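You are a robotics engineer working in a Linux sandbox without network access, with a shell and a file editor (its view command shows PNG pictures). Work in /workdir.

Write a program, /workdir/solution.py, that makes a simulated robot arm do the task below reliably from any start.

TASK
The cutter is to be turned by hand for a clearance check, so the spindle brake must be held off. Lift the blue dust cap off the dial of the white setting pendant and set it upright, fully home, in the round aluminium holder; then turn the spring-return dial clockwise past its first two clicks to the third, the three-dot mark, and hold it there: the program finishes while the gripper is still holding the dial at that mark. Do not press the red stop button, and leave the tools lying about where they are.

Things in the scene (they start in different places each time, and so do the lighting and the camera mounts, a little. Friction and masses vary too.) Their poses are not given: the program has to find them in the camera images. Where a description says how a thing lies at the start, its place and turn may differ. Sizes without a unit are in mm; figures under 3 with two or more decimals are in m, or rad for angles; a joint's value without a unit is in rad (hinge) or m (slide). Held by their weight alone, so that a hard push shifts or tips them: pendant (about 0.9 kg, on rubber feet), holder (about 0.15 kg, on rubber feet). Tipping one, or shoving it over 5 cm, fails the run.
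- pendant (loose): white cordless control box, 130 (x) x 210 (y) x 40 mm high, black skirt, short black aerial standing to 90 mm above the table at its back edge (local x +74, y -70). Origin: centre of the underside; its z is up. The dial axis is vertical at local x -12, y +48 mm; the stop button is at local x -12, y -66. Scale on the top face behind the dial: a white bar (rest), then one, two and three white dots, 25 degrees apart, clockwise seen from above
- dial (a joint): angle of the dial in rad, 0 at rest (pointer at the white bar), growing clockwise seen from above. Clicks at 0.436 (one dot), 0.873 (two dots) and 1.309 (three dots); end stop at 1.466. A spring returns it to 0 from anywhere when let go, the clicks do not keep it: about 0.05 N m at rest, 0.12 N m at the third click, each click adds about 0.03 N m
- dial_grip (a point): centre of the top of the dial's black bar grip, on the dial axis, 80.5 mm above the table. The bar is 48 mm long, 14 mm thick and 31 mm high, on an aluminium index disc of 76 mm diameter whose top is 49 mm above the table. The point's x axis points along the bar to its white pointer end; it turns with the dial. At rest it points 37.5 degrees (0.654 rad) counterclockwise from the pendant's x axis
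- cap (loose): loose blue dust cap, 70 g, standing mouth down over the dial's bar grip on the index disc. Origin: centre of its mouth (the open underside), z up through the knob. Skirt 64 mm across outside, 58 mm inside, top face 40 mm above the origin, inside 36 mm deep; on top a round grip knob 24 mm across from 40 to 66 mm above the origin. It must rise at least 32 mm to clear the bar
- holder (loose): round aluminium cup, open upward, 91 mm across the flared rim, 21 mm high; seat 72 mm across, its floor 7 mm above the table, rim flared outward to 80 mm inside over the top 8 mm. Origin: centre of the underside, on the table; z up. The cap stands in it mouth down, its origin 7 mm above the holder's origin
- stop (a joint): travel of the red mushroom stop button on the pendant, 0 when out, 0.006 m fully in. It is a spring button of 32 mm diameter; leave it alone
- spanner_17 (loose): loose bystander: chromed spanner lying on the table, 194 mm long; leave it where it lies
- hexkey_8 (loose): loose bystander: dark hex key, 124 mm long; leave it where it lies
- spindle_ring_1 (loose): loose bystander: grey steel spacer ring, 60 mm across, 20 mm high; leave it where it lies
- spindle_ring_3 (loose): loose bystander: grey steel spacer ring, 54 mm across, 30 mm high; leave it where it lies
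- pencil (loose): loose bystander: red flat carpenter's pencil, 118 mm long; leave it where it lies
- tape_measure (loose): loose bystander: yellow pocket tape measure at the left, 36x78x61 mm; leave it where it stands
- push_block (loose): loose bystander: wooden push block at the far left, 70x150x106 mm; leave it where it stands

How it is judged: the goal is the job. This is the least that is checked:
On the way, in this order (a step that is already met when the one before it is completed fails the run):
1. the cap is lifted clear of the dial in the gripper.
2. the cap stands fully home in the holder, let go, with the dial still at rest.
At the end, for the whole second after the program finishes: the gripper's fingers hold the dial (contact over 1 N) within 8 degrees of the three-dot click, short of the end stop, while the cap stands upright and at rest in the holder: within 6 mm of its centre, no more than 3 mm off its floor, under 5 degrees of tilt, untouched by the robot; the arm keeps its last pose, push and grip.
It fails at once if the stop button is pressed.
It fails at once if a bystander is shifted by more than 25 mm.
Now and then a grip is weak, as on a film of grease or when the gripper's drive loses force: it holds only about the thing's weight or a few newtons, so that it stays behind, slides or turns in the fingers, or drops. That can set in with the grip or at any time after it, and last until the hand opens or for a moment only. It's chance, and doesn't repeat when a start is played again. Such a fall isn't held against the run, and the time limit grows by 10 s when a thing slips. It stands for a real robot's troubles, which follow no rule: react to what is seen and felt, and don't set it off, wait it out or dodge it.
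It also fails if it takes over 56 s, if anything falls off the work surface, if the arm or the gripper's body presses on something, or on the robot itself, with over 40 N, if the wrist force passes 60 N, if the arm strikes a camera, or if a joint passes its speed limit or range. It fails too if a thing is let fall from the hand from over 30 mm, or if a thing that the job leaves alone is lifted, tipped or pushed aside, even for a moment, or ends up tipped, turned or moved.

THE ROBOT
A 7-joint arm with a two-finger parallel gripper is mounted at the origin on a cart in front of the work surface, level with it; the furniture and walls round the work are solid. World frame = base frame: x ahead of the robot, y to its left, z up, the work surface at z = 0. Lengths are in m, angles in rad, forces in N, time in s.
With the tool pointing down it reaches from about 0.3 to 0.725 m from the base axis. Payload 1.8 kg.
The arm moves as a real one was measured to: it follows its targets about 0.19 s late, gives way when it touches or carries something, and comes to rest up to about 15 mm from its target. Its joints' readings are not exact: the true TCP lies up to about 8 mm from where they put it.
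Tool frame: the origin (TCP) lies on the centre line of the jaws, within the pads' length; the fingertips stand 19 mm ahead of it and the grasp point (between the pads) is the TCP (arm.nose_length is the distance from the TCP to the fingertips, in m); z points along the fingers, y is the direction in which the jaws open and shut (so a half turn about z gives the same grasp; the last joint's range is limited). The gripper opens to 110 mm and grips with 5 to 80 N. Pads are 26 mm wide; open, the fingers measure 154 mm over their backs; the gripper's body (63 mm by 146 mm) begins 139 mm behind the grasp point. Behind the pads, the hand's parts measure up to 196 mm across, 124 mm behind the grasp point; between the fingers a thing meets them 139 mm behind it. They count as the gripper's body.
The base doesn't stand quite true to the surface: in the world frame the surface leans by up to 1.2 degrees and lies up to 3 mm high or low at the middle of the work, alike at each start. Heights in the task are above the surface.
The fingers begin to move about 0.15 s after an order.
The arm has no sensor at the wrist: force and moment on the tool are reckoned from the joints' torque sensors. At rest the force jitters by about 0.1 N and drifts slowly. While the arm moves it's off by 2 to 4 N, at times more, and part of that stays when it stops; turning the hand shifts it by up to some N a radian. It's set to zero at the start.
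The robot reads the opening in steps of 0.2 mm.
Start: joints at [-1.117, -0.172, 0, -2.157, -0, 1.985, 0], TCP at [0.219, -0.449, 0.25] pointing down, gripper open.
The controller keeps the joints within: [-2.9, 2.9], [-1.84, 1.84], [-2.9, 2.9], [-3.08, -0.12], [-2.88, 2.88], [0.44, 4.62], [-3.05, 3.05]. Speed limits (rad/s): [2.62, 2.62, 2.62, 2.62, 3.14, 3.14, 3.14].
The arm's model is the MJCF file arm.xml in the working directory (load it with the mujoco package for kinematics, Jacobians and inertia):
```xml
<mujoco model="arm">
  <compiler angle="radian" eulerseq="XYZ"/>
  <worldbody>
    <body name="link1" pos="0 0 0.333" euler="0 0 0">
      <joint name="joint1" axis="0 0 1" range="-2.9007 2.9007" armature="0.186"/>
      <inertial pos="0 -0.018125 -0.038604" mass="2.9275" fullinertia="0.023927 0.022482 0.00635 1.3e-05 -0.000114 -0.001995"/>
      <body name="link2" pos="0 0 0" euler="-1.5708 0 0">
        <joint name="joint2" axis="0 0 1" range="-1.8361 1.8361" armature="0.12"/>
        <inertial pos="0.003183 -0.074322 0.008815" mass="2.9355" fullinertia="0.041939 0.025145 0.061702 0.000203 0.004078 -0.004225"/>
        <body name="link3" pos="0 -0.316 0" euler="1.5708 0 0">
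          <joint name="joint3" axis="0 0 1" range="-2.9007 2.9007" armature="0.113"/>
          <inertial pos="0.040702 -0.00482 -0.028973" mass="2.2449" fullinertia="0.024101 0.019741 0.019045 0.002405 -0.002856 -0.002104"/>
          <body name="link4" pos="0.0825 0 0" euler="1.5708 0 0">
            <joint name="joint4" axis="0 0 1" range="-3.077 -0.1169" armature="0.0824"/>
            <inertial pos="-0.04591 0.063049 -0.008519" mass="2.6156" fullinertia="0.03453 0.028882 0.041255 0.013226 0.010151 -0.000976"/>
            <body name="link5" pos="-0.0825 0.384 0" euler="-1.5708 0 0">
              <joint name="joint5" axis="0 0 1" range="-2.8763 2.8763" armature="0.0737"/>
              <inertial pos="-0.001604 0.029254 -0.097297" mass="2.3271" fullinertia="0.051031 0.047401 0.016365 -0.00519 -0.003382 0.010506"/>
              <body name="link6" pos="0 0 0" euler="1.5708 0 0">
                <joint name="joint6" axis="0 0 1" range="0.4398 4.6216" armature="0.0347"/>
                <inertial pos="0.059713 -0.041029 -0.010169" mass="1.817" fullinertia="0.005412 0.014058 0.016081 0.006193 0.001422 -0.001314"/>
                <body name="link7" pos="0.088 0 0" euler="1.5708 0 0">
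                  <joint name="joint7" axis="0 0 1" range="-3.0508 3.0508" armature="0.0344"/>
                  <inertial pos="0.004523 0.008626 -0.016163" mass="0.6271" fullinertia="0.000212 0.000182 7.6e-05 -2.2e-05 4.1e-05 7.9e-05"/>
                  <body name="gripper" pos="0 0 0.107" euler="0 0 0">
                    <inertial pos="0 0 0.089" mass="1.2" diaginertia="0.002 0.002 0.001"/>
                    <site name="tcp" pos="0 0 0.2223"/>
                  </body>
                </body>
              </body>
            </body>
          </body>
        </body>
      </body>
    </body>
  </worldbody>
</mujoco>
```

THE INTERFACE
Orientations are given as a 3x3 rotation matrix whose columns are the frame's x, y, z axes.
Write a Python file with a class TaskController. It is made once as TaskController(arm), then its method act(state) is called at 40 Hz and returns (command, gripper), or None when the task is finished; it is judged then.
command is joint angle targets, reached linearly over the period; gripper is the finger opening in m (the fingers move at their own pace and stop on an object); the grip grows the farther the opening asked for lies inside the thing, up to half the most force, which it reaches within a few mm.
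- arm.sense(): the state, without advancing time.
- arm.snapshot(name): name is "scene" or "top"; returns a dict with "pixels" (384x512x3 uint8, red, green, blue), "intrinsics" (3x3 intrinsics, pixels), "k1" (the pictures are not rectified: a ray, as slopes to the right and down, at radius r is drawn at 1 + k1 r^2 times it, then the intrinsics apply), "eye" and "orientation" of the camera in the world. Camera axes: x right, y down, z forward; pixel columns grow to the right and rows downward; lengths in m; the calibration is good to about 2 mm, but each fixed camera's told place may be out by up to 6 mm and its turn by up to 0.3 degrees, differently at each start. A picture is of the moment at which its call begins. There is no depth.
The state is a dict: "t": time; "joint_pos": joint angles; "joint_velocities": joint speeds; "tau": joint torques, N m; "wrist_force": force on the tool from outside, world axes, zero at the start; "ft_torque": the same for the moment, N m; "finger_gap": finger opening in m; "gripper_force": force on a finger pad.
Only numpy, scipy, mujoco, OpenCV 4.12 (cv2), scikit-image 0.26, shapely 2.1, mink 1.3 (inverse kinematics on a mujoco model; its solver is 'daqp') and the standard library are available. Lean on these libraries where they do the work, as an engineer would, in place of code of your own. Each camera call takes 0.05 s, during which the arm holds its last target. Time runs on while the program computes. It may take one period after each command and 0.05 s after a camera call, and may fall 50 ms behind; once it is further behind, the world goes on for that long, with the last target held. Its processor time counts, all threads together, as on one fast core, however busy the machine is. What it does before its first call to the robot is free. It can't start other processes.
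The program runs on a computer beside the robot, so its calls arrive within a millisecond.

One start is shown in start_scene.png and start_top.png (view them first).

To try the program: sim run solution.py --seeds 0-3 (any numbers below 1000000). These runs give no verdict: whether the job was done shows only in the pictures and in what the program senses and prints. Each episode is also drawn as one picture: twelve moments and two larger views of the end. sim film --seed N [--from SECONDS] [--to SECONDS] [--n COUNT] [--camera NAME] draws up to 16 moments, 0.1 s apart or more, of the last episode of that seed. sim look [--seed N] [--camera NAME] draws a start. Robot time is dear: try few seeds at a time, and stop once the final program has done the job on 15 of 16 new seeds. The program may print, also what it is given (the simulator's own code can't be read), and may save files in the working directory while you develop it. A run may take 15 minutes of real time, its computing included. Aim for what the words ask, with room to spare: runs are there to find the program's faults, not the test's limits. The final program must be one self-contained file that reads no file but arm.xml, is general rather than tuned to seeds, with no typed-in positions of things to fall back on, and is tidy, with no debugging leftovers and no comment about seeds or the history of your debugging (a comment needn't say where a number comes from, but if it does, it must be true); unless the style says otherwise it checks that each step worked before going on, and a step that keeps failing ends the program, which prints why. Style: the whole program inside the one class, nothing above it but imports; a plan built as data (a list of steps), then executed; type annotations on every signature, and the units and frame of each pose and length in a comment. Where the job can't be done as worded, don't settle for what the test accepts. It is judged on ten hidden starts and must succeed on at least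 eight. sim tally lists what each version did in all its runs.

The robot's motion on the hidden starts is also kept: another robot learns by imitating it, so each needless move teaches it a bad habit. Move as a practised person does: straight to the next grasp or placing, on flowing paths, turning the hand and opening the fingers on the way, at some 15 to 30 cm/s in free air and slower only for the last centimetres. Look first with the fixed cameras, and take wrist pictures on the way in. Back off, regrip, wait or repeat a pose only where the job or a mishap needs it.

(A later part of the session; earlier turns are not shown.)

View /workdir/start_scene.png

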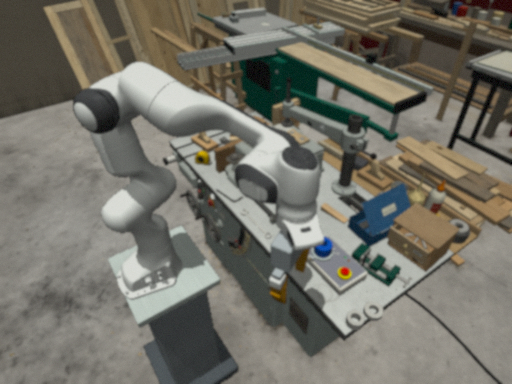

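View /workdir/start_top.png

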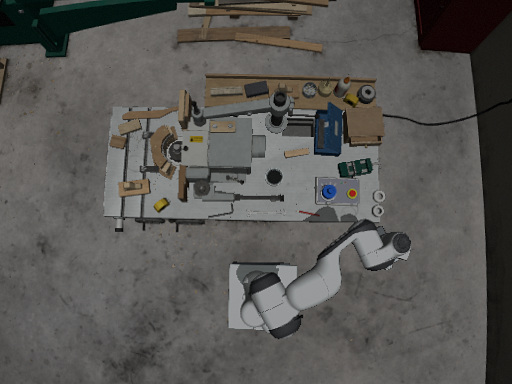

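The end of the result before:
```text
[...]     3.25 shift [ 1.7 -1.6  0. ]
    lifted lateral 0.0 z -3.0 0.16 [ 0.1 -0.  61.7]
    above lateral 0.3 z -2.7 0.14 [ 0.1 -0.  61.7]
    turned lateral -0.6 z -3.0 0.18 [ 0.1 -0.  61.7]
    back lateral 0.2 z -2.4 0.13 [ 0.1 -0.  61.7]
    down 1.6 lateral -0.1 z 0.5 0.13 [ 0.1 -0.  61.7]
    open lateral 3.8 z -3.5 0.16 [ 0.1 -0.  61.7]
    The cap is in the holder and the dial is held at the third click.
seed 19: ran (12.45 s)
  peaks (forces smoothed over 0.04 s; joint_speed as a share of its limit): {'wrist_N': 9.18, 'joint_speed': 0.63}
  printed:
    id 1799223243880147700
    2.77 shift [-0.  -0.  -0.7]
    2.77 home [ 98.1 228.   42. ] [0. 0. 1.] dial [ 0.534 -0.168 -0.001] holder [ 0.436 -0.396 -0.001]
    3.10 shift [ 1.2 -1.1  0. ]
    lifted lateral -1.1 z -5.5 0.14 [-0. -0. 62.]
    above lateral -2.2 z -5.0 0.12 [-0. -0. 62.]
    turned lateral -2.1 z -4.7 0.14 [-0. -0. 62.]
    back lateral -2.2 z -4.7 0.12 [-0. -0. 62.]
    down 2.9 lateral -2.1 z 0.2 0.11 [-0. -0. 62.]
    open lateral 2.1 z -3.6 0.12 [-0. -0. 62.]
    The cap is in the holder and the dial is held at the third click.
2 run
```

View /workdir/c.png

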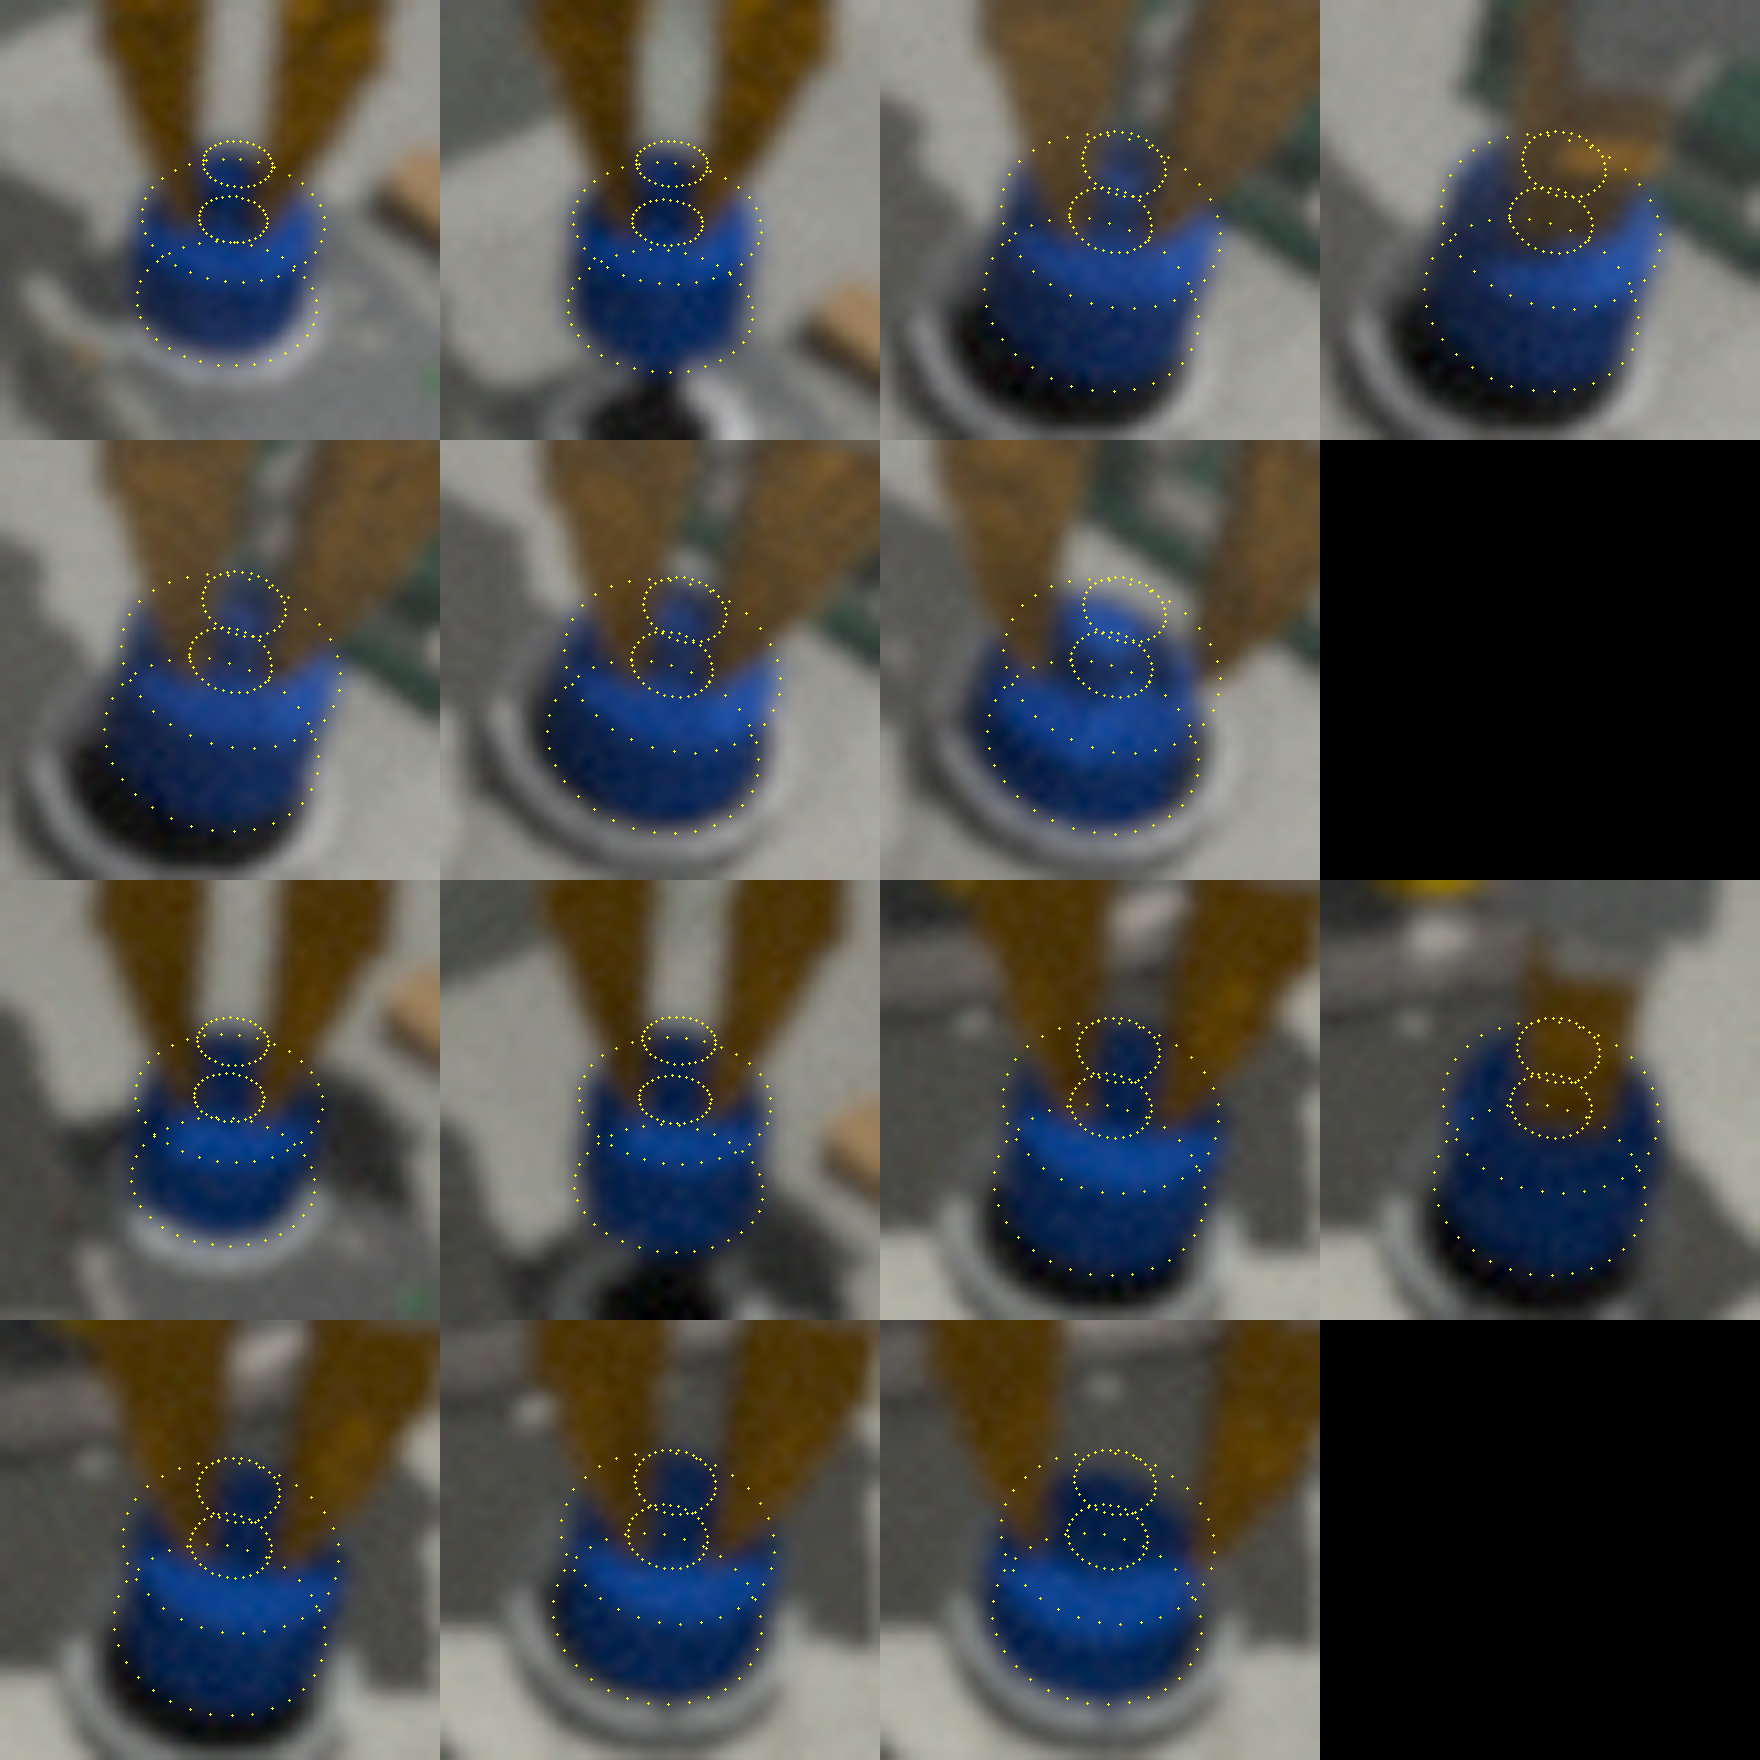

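```bash
cd /workdir && cat solution.py
```

```bash
cd /workdir && cat mk.py chk.py pl.py; ls; ls d | wc -l; sim tally
```

```text
from collections import deque
from typing import Any, Callable, Generator, NamedTuple

import cv2
import mink
import mujoco
import numpy as np
from scipy.optimize import least_squares
from scipy.spatial.transform import Rotation
from scipy.special import ndtr


class TaskController:
    """Moves the pendant's dust cap into its holder, then holds the dial at the third click.

    The things are found with the fixed cameras, and heights by touch.
    Units are m, rad, N and s. Positions are in the arm frame: the world frame as the joints'
    readings put it. The top camera is tied to that frame by the dark cover on the wrist, the scene
    camera by the cap. A hand pose is [x, y, z, yaw, pitch] of the TCP in the arm frame: yaw is the
    heading of the tool's x axis, and pitch leans the wrist towards that heading (0 points down).
    A shape is a list of convex parts, back to front, each an array of corner points.
    """

    Ticks = Generator[None, None, Any]  # yields once per control period

    class Step(NamedTuple):
        name: str
        run: Callable  # raises Mishap if its own check fails; may return a step's name to skip to
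        mend: Callable  # deals with a mishap and returns the name of the step to go on from

    class Mishap(Exception):
        """A step did not have the effect it should."""

    TRIES = 4

    # Heights above the work surface, m.
    DISC_Z, BAR_TOP_Z, SEAT_Z, COLLAR_Z, AERIAL_Z = 0.049, 0.0805, 0.007, 0.043, 0.090
    # The cap, m: heights are along its axis from its mouth.
    CAP_RADIUS, CAP_FACE, KNOB_RADIUS, KNOB_TOP = 0.032, 0.040, 0.012, 0.066
    SEAT_RADIUS, RIM_RADIUS = 0.036, 0.0455  # m, the holder
    BAR_THICKNESS, COLLAR_RADIUS = 0.014, 0.0235  # m, the dial's bar and the stop's yellow collar
    STOP_XY = np.array([0.0, -0.114])  # m from the dial axis, in the pendant's frame
    # rad: the bar's heading at rest from the pendant's x axis, and the clockwise turn from rest.
    BAR_AT_REST, THIRD_CLICK = 0.654, 1.309

    # The hand, m in the tool frame: the wrist's cover lies on the tool axis, behind the TCP.
    COVER_BEHIND, COVER_RADIUS, PAD_HALF_WIDTH = 0.397, 0.0328, 0.013
    # The arm's repeatable errors, as measured, in the arm frame. The jaws are centred on a thing
    # when the TCP is JAW_OFFSET (m) from where the top camera, tied to the cover, sees it.
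    JAW_OFFSET = np.array([0.0015, -0.0068, 0.0])
    # A carried cap misses its aim in x and y (rows) by so many m, plus m per m carried along y.
    CARRY_ERROR = np.array([[-0.0008, 0.0046], [-0.0008, -0.0056]])
    CLEARANCE, SQUEEZE = 0.022, 0.010  # m: opening beyond a thing's width, and short of it to grip
    FIRM_GRIP, PAD_GIVE = 25.0, 6.5e-5  # N on a pad; m of opening lost per N
    SPEED, TURN_RATE = 0.18, 0.9  # mean m/s and rad/s of a move in free air
    MOST_LEAN = np.radians(46)  # of the hand; keeps its body above the pendant
    CREEP = 0.013  # m searched slowly on either side of an expected contact
    OUT_OF_VIEW = np.array([0.32, 0.0, 0.20])  # m, arm frame: a TCP place that hides nothing

    # The arm's approximate impedance: per joint (N m/rad, N m s/rad, N m, N m), and at the
    # flange (N/m and N m/rad, N s/m and N m s/rad).
    JOINT_STIFFNESS = np.array([40.0, 30.0, 50.0, 25.0, 35.0, 25.0, 10.0])
    JOINT_DAMPING = np.array([5.6, 7.4, 8.0, 6.1, 4.3, 2.5, 1.3])
    JOINT_FRICTION = np.array([0.70, 1.09, 0.60, 0.85, 0.80, 0.60, 0.40])
    JOINT_BIAS = np.array([0.08, 1.25, 0.22, -0.66, 0.0, -0.19, 0.0])
    FLANGE_STIFFNESS, FLANGE_DAMPING = np.repeat([405.0, 15.0], 3), np.repeat([36.5, 2.0], 3)
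    PERIOD, DELAY = 0.025, 0.1  # s between orders, and from an order to its effect

    BLUR = {"top": 0.45, "scene": 1.15}  # px
    CIRCLE = np.c_[np.cos(np.arange(32) * np.pi / 16), np.sin(np.arange(32) * np.pi / 16)]
    UP = np.array([0.0, 0.0, 1.0])

    def __init__(self, arm: Any) -> None:
        self.arm = arm
        self.nose = float(arm.nose_length)  # m from the TCP to the fingertips
        self.model = mujoco.MjModel.from_xml_path("arm.xml")
        self.data = mujoco.MjData(self.model)
        self.ik = mink.Configuration(self.model)
        self.ik_tasks = [mink.FrameTask("tcp", "site", 1.0, 1.0),
                         mink.PostureTask(self.model, [0, 0, 0.02, 0, 0, 0, 0])]
        self.ik_tasks[1].set_target(np.zeros(7))

        self.state: dict = {}
        self.clock = 0.0  # s of motion: it stands still while the program looks and computes
        self.origin = np.zeros(5)  # hand pose that the moves are added to
        self.moves: list[tuple[float, float, np.ndarray]] = []  # start, duration, change of pose
        self.history = deque(maxlen=round(self.DELAY / self.PERIOD) + 3)  # reference joint angles
        self.yielding = False  # whether the TCP is left to give way to what it holds
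        self.jaws = 0.11  # m, opening ordered

        self.eye_shift = {"top": np.zeros(3), "scene": np.zeros(3)}  # m, told eye to arm frame
        self.scene_tied = False
        # m, arm frame: points on the work surface under the dial axis and the holder's centre,
        # the stop button's collar as the scene camera first saw it, and the cap's mouth.
        self.dial, self.holder, self.stop, self.cap = np.zeros((4, 3))
        self.cap_axis = self.UP  # unit vector, arm frame, mouth to knob
        self.cap_width = 2 * self.KNOB_RADIUS  # m, where the jaws take it
        self.cap_in_hand = np.zeros(3)  # m, tool frame: the cap's mouth
        self.upright_pitch = 0.0  # rad: the hand's pitch at which the held cap is upright
        self.pickup_lean = self.MOST_LEAN  # rad allowed when reaching for a fallen cap
        self.pendant_yaw = self.view_yaw = 0.0  # rad, arm frame; view_yaw: scene camera to dial

        self.plan = [
            self.Step("survey", self._survey, self._wait_for_new_picture),
            self.Step("grasp the cap", self._grasp_cap, self._find_cap_again),
            self.Step("seat the cap", self._seat_cap, self._find_cap_again),
            self.Step("let go of the cap", self._release_cap, self._find_cap_again),
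            self.Step("grasp the dial", self._grasp_dial, self._let_dial_back),
            self.Step("turn and hold the dial", self._turn_dial, self._let_dial_back),
        ]
        self.runner = self._execute()

    def act(self, state: dict) -> tuple[np.ndarray, float] | None:
        self.state = state
        self.clock += self.PERIOD
        try:
            next(self.runner)
        except StopIteration:
            return None
        return self._joint_targets(), self.jaws

    def _execute(self) -> Ticks:
        """Run the plan, mending after each mishap, until it is done or a step keeps failing."""
        self._anchor(self._hand_pose())
        names = [step.name for step in self.plan]
        failures = dict.fromkeys(names, 0)
        index = 0
        while index < len(self.plan):
            step = self.plan[index]
            try:
                skip_to = yield from step.run()
                index = names.index(skip_to) if skip_to else index + 1
            except self.Mishap as mishap:
                failures[step.name] += 1
                print(f"{self.state['t']:.1f} s, {step.name}: {mishap}")
                try:
                    if failures[step.name] == self.TRIES:
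                        raise self.Mishap(f"it failed {self.TRIES} times")
                    index = names.index((yield from step.mend()))
                except self.Mishap as reason:
                    print(f"Giving up on '{step.name}': {reason}")
                    return
        print("The cap is in the holder and the dial is held at the third click.")

    # ------------------------------------------------------------------ steps

    def _survey(self) -> Ticks:
        """Find the cap, the pendant and the holder from above."""
        self._tie_top_camera(view := self._look("top"))
        pairs = [(cap, stop) for cap in self._blobs(view, self._blue, 0.08, self.CAP_RADIUS)
                 for stop in self._blobs(view, self._warm, self.COLLAR_Z, self.COLLAR_RADIUS)
                 if abs(np.linalg.norm((cap - stop)[:2]) - np.linalg.norm(self.STOP_XY)) < 0.012]
        holder = self._find_holder(view)
        if not pairs or holder is None:
            raise self.Mishap("the capped pendant and the holder are not both in view")
        self.cap, _ = self._fit_cap(view, np.r_[pairs[0][0][:2], self.DISC_Z], np.eye(3)[:2])
        across = self.cap - self._fit_stop(view, pairs[0][1])[0]
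        self.dial, self.holder = self.cap - self.DISC_Z * self.UP, holder
        self.pendant_yaw = np.arctan2(across[1], across[0]) - np.pi / 2
        sight = self.dial - self._look("scene")["eye"]
        self.view_yaw = np.arctan2(sight[1], sight[0])
        yield

    def _grasp_cap(self) -> Ticks:
        """Take the cap, and see where it has come to lie in the hand."""
        standing = self.cap_axis[2] == 1.0
        yield from self._reach_standing_cap() if standing else self._reach_fallen_cap()
        if self._is_home(self.cap, self.cap_axis):  # it has fallen into place
            return "grasp the dial"
        self.jaws = self.cap_width - self.SQUEEZE
        yield from self._wait(0.07)
        if not self.scene_tied:
            self._tie_scene_camera(self._look("scene"))  # the fingers have not begun to move yet
        yield from self._grip(self.cap_width)

        # The jaws have pushed the cap onto their centre line; by how much tells where things are.
        position, axes = self._tcp()
        self._anchor(np.r_[position, self._goal()[3:]])
        self.cap_in_hand = (self.cap - position) @ axes * [1, 0, 1]
        if standing and self._cap_is_on_dial():
            seen, misfit = self._fit_skirt(self._look("scene"), self.cap)
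            error = axes[:, 1] * ((position - seen) @ axes[:, 1]) * [1, 1, 0]
            if misfit < 0.45 and np.linalg.norm(error) < 0.012:
                self._shift_frame(error)
        self.cap = position + axes @ self.cap_in_hand

    def _reach_standing_cap(self) -> Ticks:
        """Come down round the knob until the fingertips touch the cap's top face."""
        self.cap_width, self.upright_pitch = 2 * self.KNOB_RADIUS, 0.0
        self.jaws = self.cap_width + self.CLEARANCE
        goal = np.r_[self.cap + (self.CAP_FACE + self.nose) * self.UP, self.view_yaw, 0.0]
        if self.scene_tied and not self._can_reach(goal):
            raise self.Mishap("the cap is out of reach")
        self._fly(goal, max(goal[2] + 0.05, self._travel_z()), creep=True)
        if not (yield from self._descend_to_contact(goal[2])):
            raise self.Mishap("the fingertips met nothing")
        rise = (self._tcp()[0][2] - goal[2]) * self.UP
        if rise[2] > self.CREEP + 0.004:
            raise self.Mishap("the fingertips came down on the knob")
        if self.scene_tied:
            self.cap = self.cap + rise
        else:
            self._shift_frame(rise)  # the first touch gives the surface's height
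        self._add_move(np.r_[0.002 * self.UP, 0.0, 0.0], 0.2)  # so the closing tips drag nothing

    def _reach_fallen_cap(self) -> Ticks:
        """Come in round the knob, or the skirt if the knob is underneath, leaning with the cap."""
        tilt = np.arccos(self.cap_axis[2])
        heading = np.arctan2(self.cap_axis[1], self.cap_axis[0])
        yaw = self._nearest_grasp_yaw(heading, np.arctan2(self.cap[1], self.cap[0]))
        sign, by_knob = np.sign(np.cos(yaw - heading)), tilt < np.radians(110)
        enough = max(np.radians(25), tilt - self.MOST_LEAN - np.radians(25))  # to get it righted
        for lean in np.linspace(min(tilt, enough, self.pickup_lean), 0.0, 4):
            pad = self.nose * abs(np.cos(tilt - lean)) + self.PAD_HALF_WIDTH * np.sin(tilt - lean)
            along = self.CAP_FACE + pad + 0.004 if by_knob else 0.6 * self.CAP_FACE
            goal = np.r_[self.cap + along * self.cap_axis, yaw, sign * lean]
            way_in = np.r_[0.04 * self._axes(goal)[:, 2], 0.0, 0.0]
            if self._can_reach(goal - way_in):
                break
        else:
            raise self.Mishap("the cap is out of reach")
        self.cap_width = 2 * (self.KNOB_RADIUS if by_knob else self.CAP_RADIUS)
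        self.jaws, self.upright_pitch = self.cap_width + self.CLEARANCE, sign * (lean - tilt)
        self._fly(goal - way_in, max((goal - way_in)[2], self._travel_z()))
        self._add_move(way_in, 0.8, self._time_left() - 0.3)
        yield from self._wait(self._time_left())

    def _seat_cap(self) -> Ticks:
        """Lift the cap clear, carry it over and lower it until it meets the holder.

        A cap that was picked up fallen is righted as far as the hand can lean, which it does
        sideways to the arm; let go on its rim, it tips the rest of the way.
        """
        pitch = np.clip(self.upright_pitch, -self.MOST_LEAN, self.MOST_LEAN)
        tilt, yaw = pitch - self.upright_pitch, self.view_yaw
        if abs(pitch) > 0.1:
            yaw = np.arctan2(self.holder[1], self.holder[0]) - np.sign(pitch) * np.pi / 2
        cap_axes = self._axes(np.r_[0.0, 0.0, 0.0, yaw, tilt])
        mouth = self.holder + (self.SEAT_Z + self.CAP_RADIUS * abs(np.sin(tilt))) * self.UP
        mouth[:2] += 0.01 * cap_axes[:2, 2]  # keeps a tilted skirt off the holder's wall
        mouth[:2] -= self.CARRY_ERROR @ [1.0, (self.holder - self.cap)[1]]
        goal = np.r_[0.0, 0.0, 0.0, yaw, pitch]
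        goal[:3] = mouth - self._axes(goal) @ self.cap_in_hand
        carry_z = self.dial[2] + self.BAR_TOP_Z + 0.028  # of the mouth; allows for some sliding
        self._fly(goal, carry_z + max(np.linalg.norm(self.cap_in_hand), 0.05), creep=True)
        touched = yield from self._descend_to_contact(goal[2], holding=True)
        if touched and not tilt and self._tcp()[0][2] > goal[2] + 0.004:
            touched = yield from self._work_cap_in(goal[2])
        position, axes = self._tcp()
        self.cap = position + axes @ self.cap_in_hand
        self.cap_axis = -cap_axes[:, 2] if tilt else self.UP
        if not touched:
            raise self.Mishap("the cap met no floor")

    def _work_cap_in(self, home_z: float) -> Ticks:
        """Circle a cap that has caught on the holder's flare, pressing lightly, until it drops in.

        home_z is the TCP's height (m, arm frame) with the cap home. Returns whether it is resting.
        """
        caught_z = self._tcp()[0][2]
        self._add_move(np.r_[-0.003 * self.UP, 0.0, 0.0], 0.2)
        corners = np.vstack([[0.0, 0.0], 0.005 * self.CIRCLE[::8], [0.0, 0.0]])
        for index, side in enumerate(np.diff(corners, axis=0)):
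            self._add_move(np.r_[side, 0.0, 0.0, 0.0], 0.45, 0.3 * index)
        yield from self._wait(self._time_left(), lambda: self._tcp()[0][2] < caught_z - 0.002)
        position = self._tcp()[0]
        self._anchor(np.r_[position, self._goal()[3:]])
        self._add_move(np.r_[(home_z - self.CREEP - position[2]) * self.UP, 0.0, 0.0], 0.9)
< truncated lines 269-568 >
...-------------------------- seeing

    def _look(self, name: str) -> dict:
        """A picture, with the camera's eye in the arm frame and the image as floats."""
        view = {key: np.array(value, float) for key, value in self.arm.snapshot(name).items()
                if key in ("pixels", "intrinsics", "k1", "eye", "orientation")}
        self.state = self.arm.sense()
        return dict(view, eye=view["eye"] + self.eye_shift[name], blur=self.BLUR[name])

    def _shift_frame(self, shift: np.ndarray) -> None:
        """Move all that the cameras have seen by a correction (m, arm frame) from the hand."""
        self.dial, self.holder = self.dial + shift, self.holder + shift
        self.stop, self.cap = self.stop + shift, self.cap + shift
        self.eye_shift = {name: eye + shift for name, eye in self.eye_shift.items()}

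    @staticmethod
    def _project(view: dict, points: np.ndarray) -> np.ndarray:
        """Pixels of points (m, arm frame)."""
        local = (points - view["eye"]) @ view["orientation"]
        slopes = local[..., :2] / local[..., 2:]
        slopes = slopes * (1 + view["k1"] * (slopes ** 2).sum(-1, keepdims=True))
        return slopes @ view["intrinsics"][:2, :2].T + view["intrinsics"][:2, 2]

    @staticmethod
    def _at_height(view: dict, pixel: np.ndarray, z: float) -> np.ndarray:
        """The point (m, arm frame) seen at a pixel, if it is at height z."""
        slopes = cv2.undistortPoints(np.array([[pixel]], float), view["intrinsics"],
                                     np.array([view["k1"], 0, 0, 0]))
        ray = view["orientation"] @ np.append(slopes, 1.0)
        return view["eye"] + ray * (z - view["eye"][2]) / ray[2]

    @staticmethod
    def _blue(pixels: np.ndarray) -> np.ndarray:
        """By how much each pixel is blue, like the cap; 0 where it is not clearly so."""
        tint = pixels[..., 2] - pixels[..., :2].max(-1)
        return tint * (tint > np.maximum(0.22 * pixels[..., 2], 20))

    @staticmethod
    def _warm(pixels: np.ndarray) -> np.ndarray:
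        """By how much each pixel is red or yellow, like the stop; 0 where it is not clearly so."""
        tint = pixels[..., 0] - pixels[..., 2]
        return tint * (tint > np.maximum(0.38 * pixels[..., 0], 25))

    def _blobs(self, view: dict, colour: Callable, z: float, radius: float) -> list[np.ndarray]:
        """Centres (m, arm frame, at height z) of patches about a disc's size, strongest first."""
        tint = colour(view["pixels"])
        _, labels, stats, centres = cv2.connectedComponentsWithStats(np.uint8(tint > 0))
        areas = stats[:, cv2.CC_STAT_AREA]
        strengths = np.bincount(labels.ravel(), tint.ravel()) / areas
        found = []
        for label in sorted(1 + np.flatnonzero(areas[1:] > 30), key=lambda i: -strengths[i]):
            point = self._at_height(view, centres[label], z)
            scale = view["intrinsics"][0, 0] / ((point - view["eye"]) @ view["orientation"][:, 2])
            size = areas[label] / (np.pi * (radius * scale) ** 2)
            if 0.5 < size < 2.0 and np.linalg.norm(point[:2]) < 0.85:
                found.append(point)
        return found

    def _cylinder(self, base: np.ndarray, axis: np.ndarray, radius: float,
                  low: float = 0.0, high: float = 0.0) -> np.ndarray:
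        """Rim points (m, arm frame) of a cylinder, `low` to `high` along an axis from a base."""
        plane = np.linalg.svd(axis[None])[2][1:]
        rim = base + radius * self.CIRCLE @ plane
        return np.vstack([rim + low * axis, rim + high * axis])

    def _cap_shape(self, mouth: np.ndarray, axis: np.ndarray) -> list[np.ndarray]:
        """Skirt, top face, knob and knob top, which are shaded differently."""
        return [self._cylinder(mouth, axis, *size) for size in (
            (self.CAP_RADIUS, 0.0, self.CAP_FACE), (self.CAP_RADIUS, self.CAP_FACE, self.CAP_FACE),
            (self.KNOB_RADIUS, self.CAP_FACE, self.KNOB_TOP),
            (self.KNOB_RADIUS, self.KNOB_TOP, self.KNOB_TOP))]

    def _patch(self, view: dict, shape: list[np.ndarray], kind: str) -> tuple:
        """Pixels round a shape, how "blue", "warm" or "dark" they are, and the outline's loss."""
        outline = self._project(view, np.vstack(shape))
        limit = view["pixels"].shape[1::-1]
        (left, top), (right, bottom) = np.clip(
            [outline.min(0) - 4, outline.max(0) + 6], 0, limit).astype(int)
        pixels = view["pixels"][top:bottom, left:right]
        grid = np.dstack(np.meshgrid(np.arange(left, right), np.arange(top, bottom)))
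        outside = (grid @ self.CIRCLE.T - (outline @ self.CIRCLE.T).max(0)).max(-1)  # px
        keep = (outside < 2 + 2 * view["blur"]) & (grid[..., 1] >= view.get("first_row", 0))
        if kind == "blue":
            tint = np.maximum(pixels[..., 2] - pixels[..., 1], 0.0)
            values = tint / (tint + 60)  # levels off, so that shadows matter little
        elif kind == "warm":
            values = np.maximum(1 - pixels[..., 2] / (pixels[..., 0] + 1), 0.0)
        else:
            grey = pixels.mean(-1)  # measured against its surroundings, which vary round a disc
            low, high = cv2.erode(grey, np.ones((5, 5))), cv2.dilate(grey, np.ones((5, 5)))
            dark = np.percentile(grey, 20)
            bright = np.where(low < dark + 10, np.maximum(high, dark + 30), dark + 30)
            values = np.clip((bright - grey) / (bright - dark), 0.0, 1.0)
        fringe = 0.45 * view["blur"] ** 2 * (kind == "blue")  # px: bright ground bleeds into blue
        return grid[keep], values[keep] / (values[keep].std() + 1e-6), fringe

    def _residual(self, view: dict, patch: tuple, shape: list[np.ndarray]) -> np.ndarray:
        """A patch less the blurred drawing of a shape, each part in the shade that suits it best.

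        A view's "evenness" is the weight with which the parts' shades are kept alike.
        """
        grid, values, fringe = patch
        reach = self.CIRCLE @ grid.T + fringe
        layers, free = [], np.ones(len(values))
        for part in reversed(shape):
            support = (self.CIRCLE @ self._project(view, part).T).max(1, keepdims=True)
            layers.append(free * ndtr((support - reach).min(0) / view["blur"]))
            free = free - layers[-1]
        alike = np.diff(np.eye(len(shape), len(shape) + 1), axis=0) * view.get("evenness", 0.0)
        basis = np.vstack([np.array(layers + [free]).T, alike])
        values = np.r_[values, np.zeros(len(alike))]
        return basis @ np.linalg.lstsq(basis, values, rcond=None)[0] - values

    def _fit(self, views: list[dict], kind: str, shape: Callable,
             guess: np.ndarray, rounds: int = 3) -> tuple[np.ndarray, float]:
        """Parameters (m) at which a shape best explains the views, and the misfit (0 to 1)."""
        for _ in range(rounds):
            patches = [self._patch(view, shape(guess), kind) for view in views]

            def residual(parameters: np.ndarray) -> np.ndarray:
                parts = shape(parameters)
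                return np.concatenate([self._residual(view, patch, parts)
                                       for view, patch in zip(views, patches)])

            result = least_squares(lambda step: residual(guess + step), np.zeros(len(guess)),
                                   x_scale=0.005, ftol=1e-3, max_nfev=8)
            guess = guess + result.x.clip(-0.015, 0.015)  # the patch shows no farther than this
            if np.abs(result.x).max() < 0.004:
                break
        return guess, float(result.fun.std())

    def _fit_cap(self, view: dict, mouth: np.ndarray, ways: np.ndarray) -> tuple[np.ndarray, float]:
        """An upright cap's mouth (m, arm frame), sought from a guess along the given directions."""
        parts = self._cap_shape(mouth, self.UP)
        shift, misfit = self._fit([view], "blue", lambda x: [part + x @ ways for part in parts],
                                  np.zeros(len(ways)))
        return mouth + shift @ ways, misfit

    def _fit_skirt(self, view: dict, mouth: np.ndarray) -> tuple[np.ndarray, float]:
        """As _fit_cap, in the scene camera, using only the part that fingers cannot hide."""
        first_row = self._project(view, mouth + 0.6 * self.CAP_FACE * self.UP)[1]
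        across = np.array([-np.sin(self.view_yaw), np.cos(self.view_yaw), 0.0])
        return self._fit_cap(dict(view, first_row=first_row), mouth, np.array([across, self.UP]))

    def _fit_disc(self, view: dict, kind: str, centre: np.ndarray,
                  radius: float, half_height: float = 0.0) -> tuple[np.ndarray, float]:
        """A level disc's centre (m, arm frame), sought from a guess at the same height."""
        part = self._cylinder(centre, self.UP, radius, -half_height, half_height)
        shift, misfit = self._fit([view], kind, lambda x: [part + np.append(x, 0.0)], np.zeros(2))
        return centre + np.append(shift, 0.0), misfit

    def _fit_stop(self, view: dict, collar: np.ndarray) -> tuple[np.ndarray, float]:
        """The centre (m, arm frame) of the stop button's collar, sought from a guess."""
        return self._fit_disc(view, "warm", collar, self.COLLAR_RADIUS, 0.003)

    def _find_holder(self, view: dict) -> np.ndarray | None:
        """The empty holder's origin (m, arm frame): a dark floor in a bright rim, within reach."""
        scale = view["intrinsics"][0, 0] / view["eye"][2]  # px per m on the surface
        half = round(self.RIM_RADIUS * scale)
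        radii = np.hypot(*np.ogrid[-half:half + 1, -half:half + 1])
        template = np.float32(ndtr(radii - self.SEAT_RADIUS * scale))
        grey = np.float32(view["pixels"].mean(-1))
        scores = cv2.matchTemplate(grey, template, cv2.TM_CCOEFF_NORMED)
        peaks = (scores > 0.68) & (scores == cv2.dilate(scores, np.ones((9, 9))))
        floor_z = self.dial[2] + self.SEAT_Z + 0.003  # the seat's wall hides the floor's near edge
        best, best_merit = None, 0.2
        for row, column in np.argwhere(peaks):
            guess = self._at_height(view, np.array([column, row]) + half, floor_z)
            if guess[0] > 0.3 and np.linalg.norm(guess[:2]) < 0.76:  # ahead of the robot's cart
                centre, misfit = self._fit_disc(view, "dark", guess, self.SEAT_RADIUS)
                if scores[row, column] - misfit > best_merit:
                    best, best_merit = np.r_[centre[:2], self.dial[2]], scores[row, column] - misfit
        return best

    def _tie_top_camera(self, view: dict) -> None:
        """Shift the top camera so that it sees the wrist's cover where the joints put it."""
        position, axes = self._tcp()
        cover = position - self.COVER_BEHIND * axes[:, 2]
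        seen, misfit = self._fit_disc(view, "dark", cover, self.COVER_RADIUS)
        if misfit > 0.9 or np.linalg.norm(cover - seen) > 0.025:
            raise self.Mishap("the wrist's cover is not seen where it should be")
        shift = cover - seen + self.JAW_OFFSET
        self.eye_shift["top"], view["eye"] = self.eye_shift["top"] + shift, view["eye"] + shift

    def _tie_scene_camera(self, view: dict) -> None:
        """Shift the scene camera so that it sees the cap at its known place, and note the stop."""
        seen, misfit = self._fit_skirt(view, self.cap)
        if misfit > 0.6:
            raise self.Mishap("the cap is not seen between the fingers")
        self.eye_shift["scene"] += self.cap - seen
        view["eye"] += self.cap - seen
        turn = Rotation.from_euler("z", self.pendant_yaw)
        self.stop, _ = self._fit_stop(view, self.dial + turn.apply([*self.STOP_XY, self.COLLAR_Z]))
        self.scene_tied = True

    def _sight_cap(self, mouth: np.ndarray, tolerance: float) -> np.ndarray | None:
        """Where the scene camera sees the cap stand, if near this place (m, arm frame)."""
        seen, misfit = self._fit_skirt(view := self._look("scene"), mouth)
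        if misfit > 0.45 or np.linalg.norm(seen - mouth) > tolerance:
            return None
        return self._at_height(view, self._project(view, seen), mouth[2])

    def _pendant_twist(self, dial_shift: np.ndarray) -> float:
        """The pendant's turn (rad; 0 if unseen), given its dial's shift (m, arm frame)."""
        seen, misfit = self._fit_stop(self._look("scene"), self.stop)
        before, after = (self.stop - self.dial)[:2], (seen - self.dial - dial_shift)[:2]
        if misfit > 0.5:
            return 0.0
        return float(np.angle(complex(*after) / complex(*before)))

    def _locate_cap(self, top: dict, scene: dict) -> tuple[np.ndarray, np.ndarray]:
        """The mouth (m) and axis, in the arm frame, of a cap lying anyhow, from both cameras."""
        views = [dict(view, evenness=3.0) for view in (top, scene)]
        middle = 0.025  # m from the mouth to the middle of the cap's outline
        blobs = self._blobs(top, self._blue, self.dial[2] + 0.01, self.CAP_RADIUS)
        if not blobs:
            raise self.Mishap("the cap is nowhere in view")
        ray = np.linspace(blobs[0], blobs[0] + (top["eye"] - blobs[0]) * 0.05, 20)
        blue = cv2.blur(np.float32(self._blue(scene["pixels"]) > 0), (15, 15))
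        columns, rows = self._project(scene, ray).astype(int).clip(0, np.array(blue.T.shape) - 1).T
        centre = ray[blue[rows, columns].argmax()]

        def pose(x: np.ndarray, near: np.ndarray) -> tuple[np.ndarray, np.ndarray]:
            """x (m): the middle, and the sideways shift of the knob's end of the axis `near`."""
            axis = middle * near + x[3:] @ np.linalg.svd(near[None])[2][1:]
            axis /= np.linalg.norm(axis)
            return x[:3] - middle * axis, axis

        surroundings = [self._cylinder(centre, self.UP, 0.045, -0.045, 0.045)]
        patches = [self._patch(view, surroundings, "blue") for view in views]

        def misfit(mouth: np.ndarray, axis: np.ndarray) -> float:
            shape = self._cap_shape(mouth, axis)
            unsteady = 0.2 < axis[2] < 0.96 or axis[2] < -0.82  # such a cap tips unless propped
            spreads = [self._residual(*pair, shape).std() for pair in zip(views, patches)]
            return np.mean(spreads) * (1.2 if unsteady else 1.0)

        guesses = [self.UP] + [np.r_[np.sin(tilt) * way, np.cos(tilt)]
                               for tilt in (0.6, 1.57, 2.25) for way in self.CIRCLE[::4]]
        fits = []
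        for near in guesses:
            x, _ = self._fit(views, "blue", lambda x: self._cap_shape(*pose(x, near)),
                             np.r_[centre, 0.0, 0.0], rounds=2)
            fits.append(pose(x, near))
        mouth, axis = min(fits, key=lambda fit: misfit(*fit))
        if misfit(mouth, axis) > 0.65 or mouth[2] < self.dial[2] - 0.015:
            raise self.Mishap("the cap is not to be made out on the work surface")
        if axis[2] < 0.96:
            return mouth, axis
        return self._fit_cap(top, mouth, np.eye(3)[:2])[0], self.UP  # near enough to standing
```

```text
import sys
s=open('solution.py').read().replace('class TaskController:','class Base:')
s+='''
import pickle, time, os
class TaskController(Base):
    def __init__(s, arm):
        super().__init__(arm); s.log=[]; s.pics=[]; s.id=time.time_ns(); print('id',s.id); s.dropped=False
    def _look(s,n):
        st=s.arm.sense(); v=super()._look(n); s.pics.append(dict(st=st,name=n,v=dict(v,pixels=v['pixels'].astype(np.uint8),eye=v['eye'].copy()),cap=s.cap,dial=s.dial,holder=s.holder,shift=s.eye_shift[n].copy())); return v
    def _fit(s,*a,**k):
        r=super()._fit(*a,**k); len(a[0])==1 and s.state['t']>1 and print('%.2f fit'%s.state['t'],a[1],np.round(r[0]*1e3,1),round(r[1],2)); return r
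    def _locate_cap(s,*a):
        r=super()._locate_cap(*a); print('located',np.round(r[0]*1e3),'tilt',round(np.degrees(np.arccos(r[1][2]))),np.round(r[1],2)); return r
    def _shift_frame(s,x):
        print('%.2f shift'%s.state['t'],np.round(x*1e3,1)); super()._shift_frame(x)
    def _is_home(s,m,a):
        print('%.2f home'%s.state['t'],np.round((m-s.holder-[0,0,.007])*1e3,1),np.round(a,2),'dial',np.round(s.dial,3),'holder',np.round(s.holder,3)); return super()._is_home(m,a)
    def _pendant_twist(s,x):
        r=super()._pendant_twist(x); print('%.2f twist'%s.state['t'],round(np.degrees(r),1),np.round(x*1e3,1),'dial deg',round(np.degrees(s.pendant_yaw+r+.654-s._hand_pose()[3]),1),s.state['finger_gap'],s.state['gripper_force']); return r
    def act(s,st):
        r=super().act(st)
        if r is None:
            s._look('top'); pickle.dump((s.log,s.pics),open(f'd/r{s.id}.pk','wb')); return r
        #HOOK
        s.log.append(dict(s.state,cmd=r[0],g=r[1],ref=s._reference(s.clock-s.DELAY),pose=s._hand_pose())); return r
'''
if len(sys.argv)>1: s=s.replace('#HOOK',open(sys.argv[1]).read().strip())
open('dev.py','w').write(s)
from v import *
from solution import TaskController as T
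import sys
np.set_printoptions(precision=1,suppress=True,linewidth=190)
class Arm: nose_length=.019
ims=[]
for g in sorted(glob.glob('d/r*.pk'))[-int(sys.argv[1]):]:
    L,R=pickle.load(open(g,'rb')); c=T(Arm()); e=R[-1]
    mk=lambda r:dict(r['v'],pixels=r['v']['pixels'].astype(float),eye=r['v']['eye']-r['shift']+e['shift'])
    a,b=mk(R[0]),mk(e); h=e['holder']; d=e['dial']
    m,f=c._fit_cap(b,h+[0,0,.007],np.eye(3)[:2])
    st=min(c._blobs(a,c._warm,.043,.0235),key=lambda p:abs(np.linalg.norm((p-d)[:2])-.114)); s0,_=c._fit_stop(a,st); s1,f2=c._fit_stop(b,s0)
    c.state=e['st']; p,ax=c._tcp(); cv=p-.397*ax[:,2]; sv,f3=c._fit_disc(b,'dark',cv,.0328)
    print(g[-9:-3],'holder',h[:2]*1e3,'cap-holder',(m-h)[:2]*1e3,round(f,2),'stop moved',(s1-s0)[:2]*1e3,round(f2,2),'tcp-dial',(p-d)*1e3,'cover',(sv-cv)[:2]*1e3,round(f3,2))
    row=[]
    for v,pt in ((a,h),(b,h),(dict(R[-3]['v']),h+[0,0,.02]),(dict(R[-2]['v']),h+[0,0,.02]),(dict(R[-3]['v']),d+[0,0,.06]),(dict(R[-2]['v']),d+[0,0,.06])):
        u=c._project(v,pt).round().astype(int); row.append(cv2.resize(v['pixels'][u[1]-20:u[1]+20,u[0]-20:u[0]+20].astype(np.uint8),None,fx=7,fy=7,interpolation=cv2.INTER_CUBIC))
    ims.append(np.hstack(row))
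for i in range(0,len(ims),8): cv2.imwrite(f'c{i//8}.png',np.vstack(ims[i:i+8])[...,::-1])
from v import *
import sys
f=sorted(glob.glob('d/r*.pk'))[-1] if len(sys.argv)<2 else glob.glob(f'd/r*{sys.argv[1]}.pk')[0]
L,P=pickle.load(open(f,'rb')); A={k:np.array([l[k] for l in L]) for k in L[0]}; t=A['t']; p=A['pose']; r=A['ref']
plot(t,[('err',np.clip((p-r)[:,:3]*1e3,-8,8)),('speed',np.linalg.norm(np.gradient(p[:,:3],t,axis=0),axis=1)),('z',p[:,2]),('yaw',p[:,3:]),('F',A['wrist_force']),('gap',np.clip(np.c_[A['finger_gap'],A['g']],0,.06)),('gf',A['gripper_force'])],H=180)
im=[cv2.resize(d['v']['pixels'][190:310,255:375] if d['name']=='scene' else d['v']['pixels'][120:240,260:380],None,fx=4,fy=4,interpolation=cv2.INTER_CUBIC) for d in P]
im+=[im[0]*0]*(-len(im)%4); cv2.imwrite('b.png',np.vstack([np.hstack(im[i:i+4]) for i in range(0,len(im),4)])[...,::-1])
a.png
arm.xml
b.png
b11.png
b9.png
c.png
c0.png
chk.py
d
dev.py
f.py
f2.py
f3.py
hook.txt
ident.py
keep.py
lk
lk.py
loc.py
mk.py
off.py
off2.py
pics
pl.py
probe.py
probe2.py
reach.py
s13.py
solution.py
start_scene.png
start_top.png
tmp_s.py
tune.py
v.py
v2.py
v3.py
vis.py
vis2.py
w.npy
46
versions 1-1: 8 runs
version 2, probe2.py: 2 runs, on seeds 0-1; peak wrist force 2 N, highest fall 0 mm, largest shift of a thing to be left alone 0 mm
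version 3, dev.py: 2 runs, on seeds 0-1; peak wrist force 47 N, highest fall 0 mm, largest shift of a thing to be left alone 0 mm
version 4, dev.py: 6 runs, on seeds 0-5; peak wrist force 9 N, highest fall 1 mm, largest shift of a thing to be left alone 0 mm
version 5, dev.py: 4 runs, on seeds 5-8; peak wrist force 10 N, highest fall 1 mm, largest shift of a thing to be left alone 0 mm
version 6, dev.py: 4 runs, on seeds 9-12; peak wrist force 61 N, highest fall 70 mm, largest shift of a thing to be left alone 0 mm
version 7, dev.py: 4 runs, on seeds 9,11,13-14; peak wrist force 12 N, highest fall 844 mm, largest shift of a thing to be left alone 0 mm
version 8, dev.py: 4 runs, on seeds 13,15-17; peak wrist force 11 N, highest fall 64 mm, largest shift of a thing to be left alone 0 mm
version 9, dev.py: 3 runs, on seeds 15-16,18; peak wrist force 34 N, highest fall 53 mm, largest shift of a thing to be left alone 0 mm
version 10, dev.py: 4 runs, on seeds 19-22; peak wrist force 9 N, highest fall 0 mm, largest shift of a thing to be left alone 0 mm
version 11, solution.py as it stands: 8 runs, on seeds 200-207; peak wrist force 10 N, highest fall 1 mm, largest shift of a thing to be left alone 0 mm
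version 12, dev.py: 1 runs, on seeds 207; peak wrist force 8 N, highest fall 1 mm, largest shift of a thing to be left alone 0 mm
version 13, dev.py: 2 runs, on seeds 19,207; peak wrist force 9 N, highest fall 0 mm, largest shift of a thing to be left alone 0 mm
```

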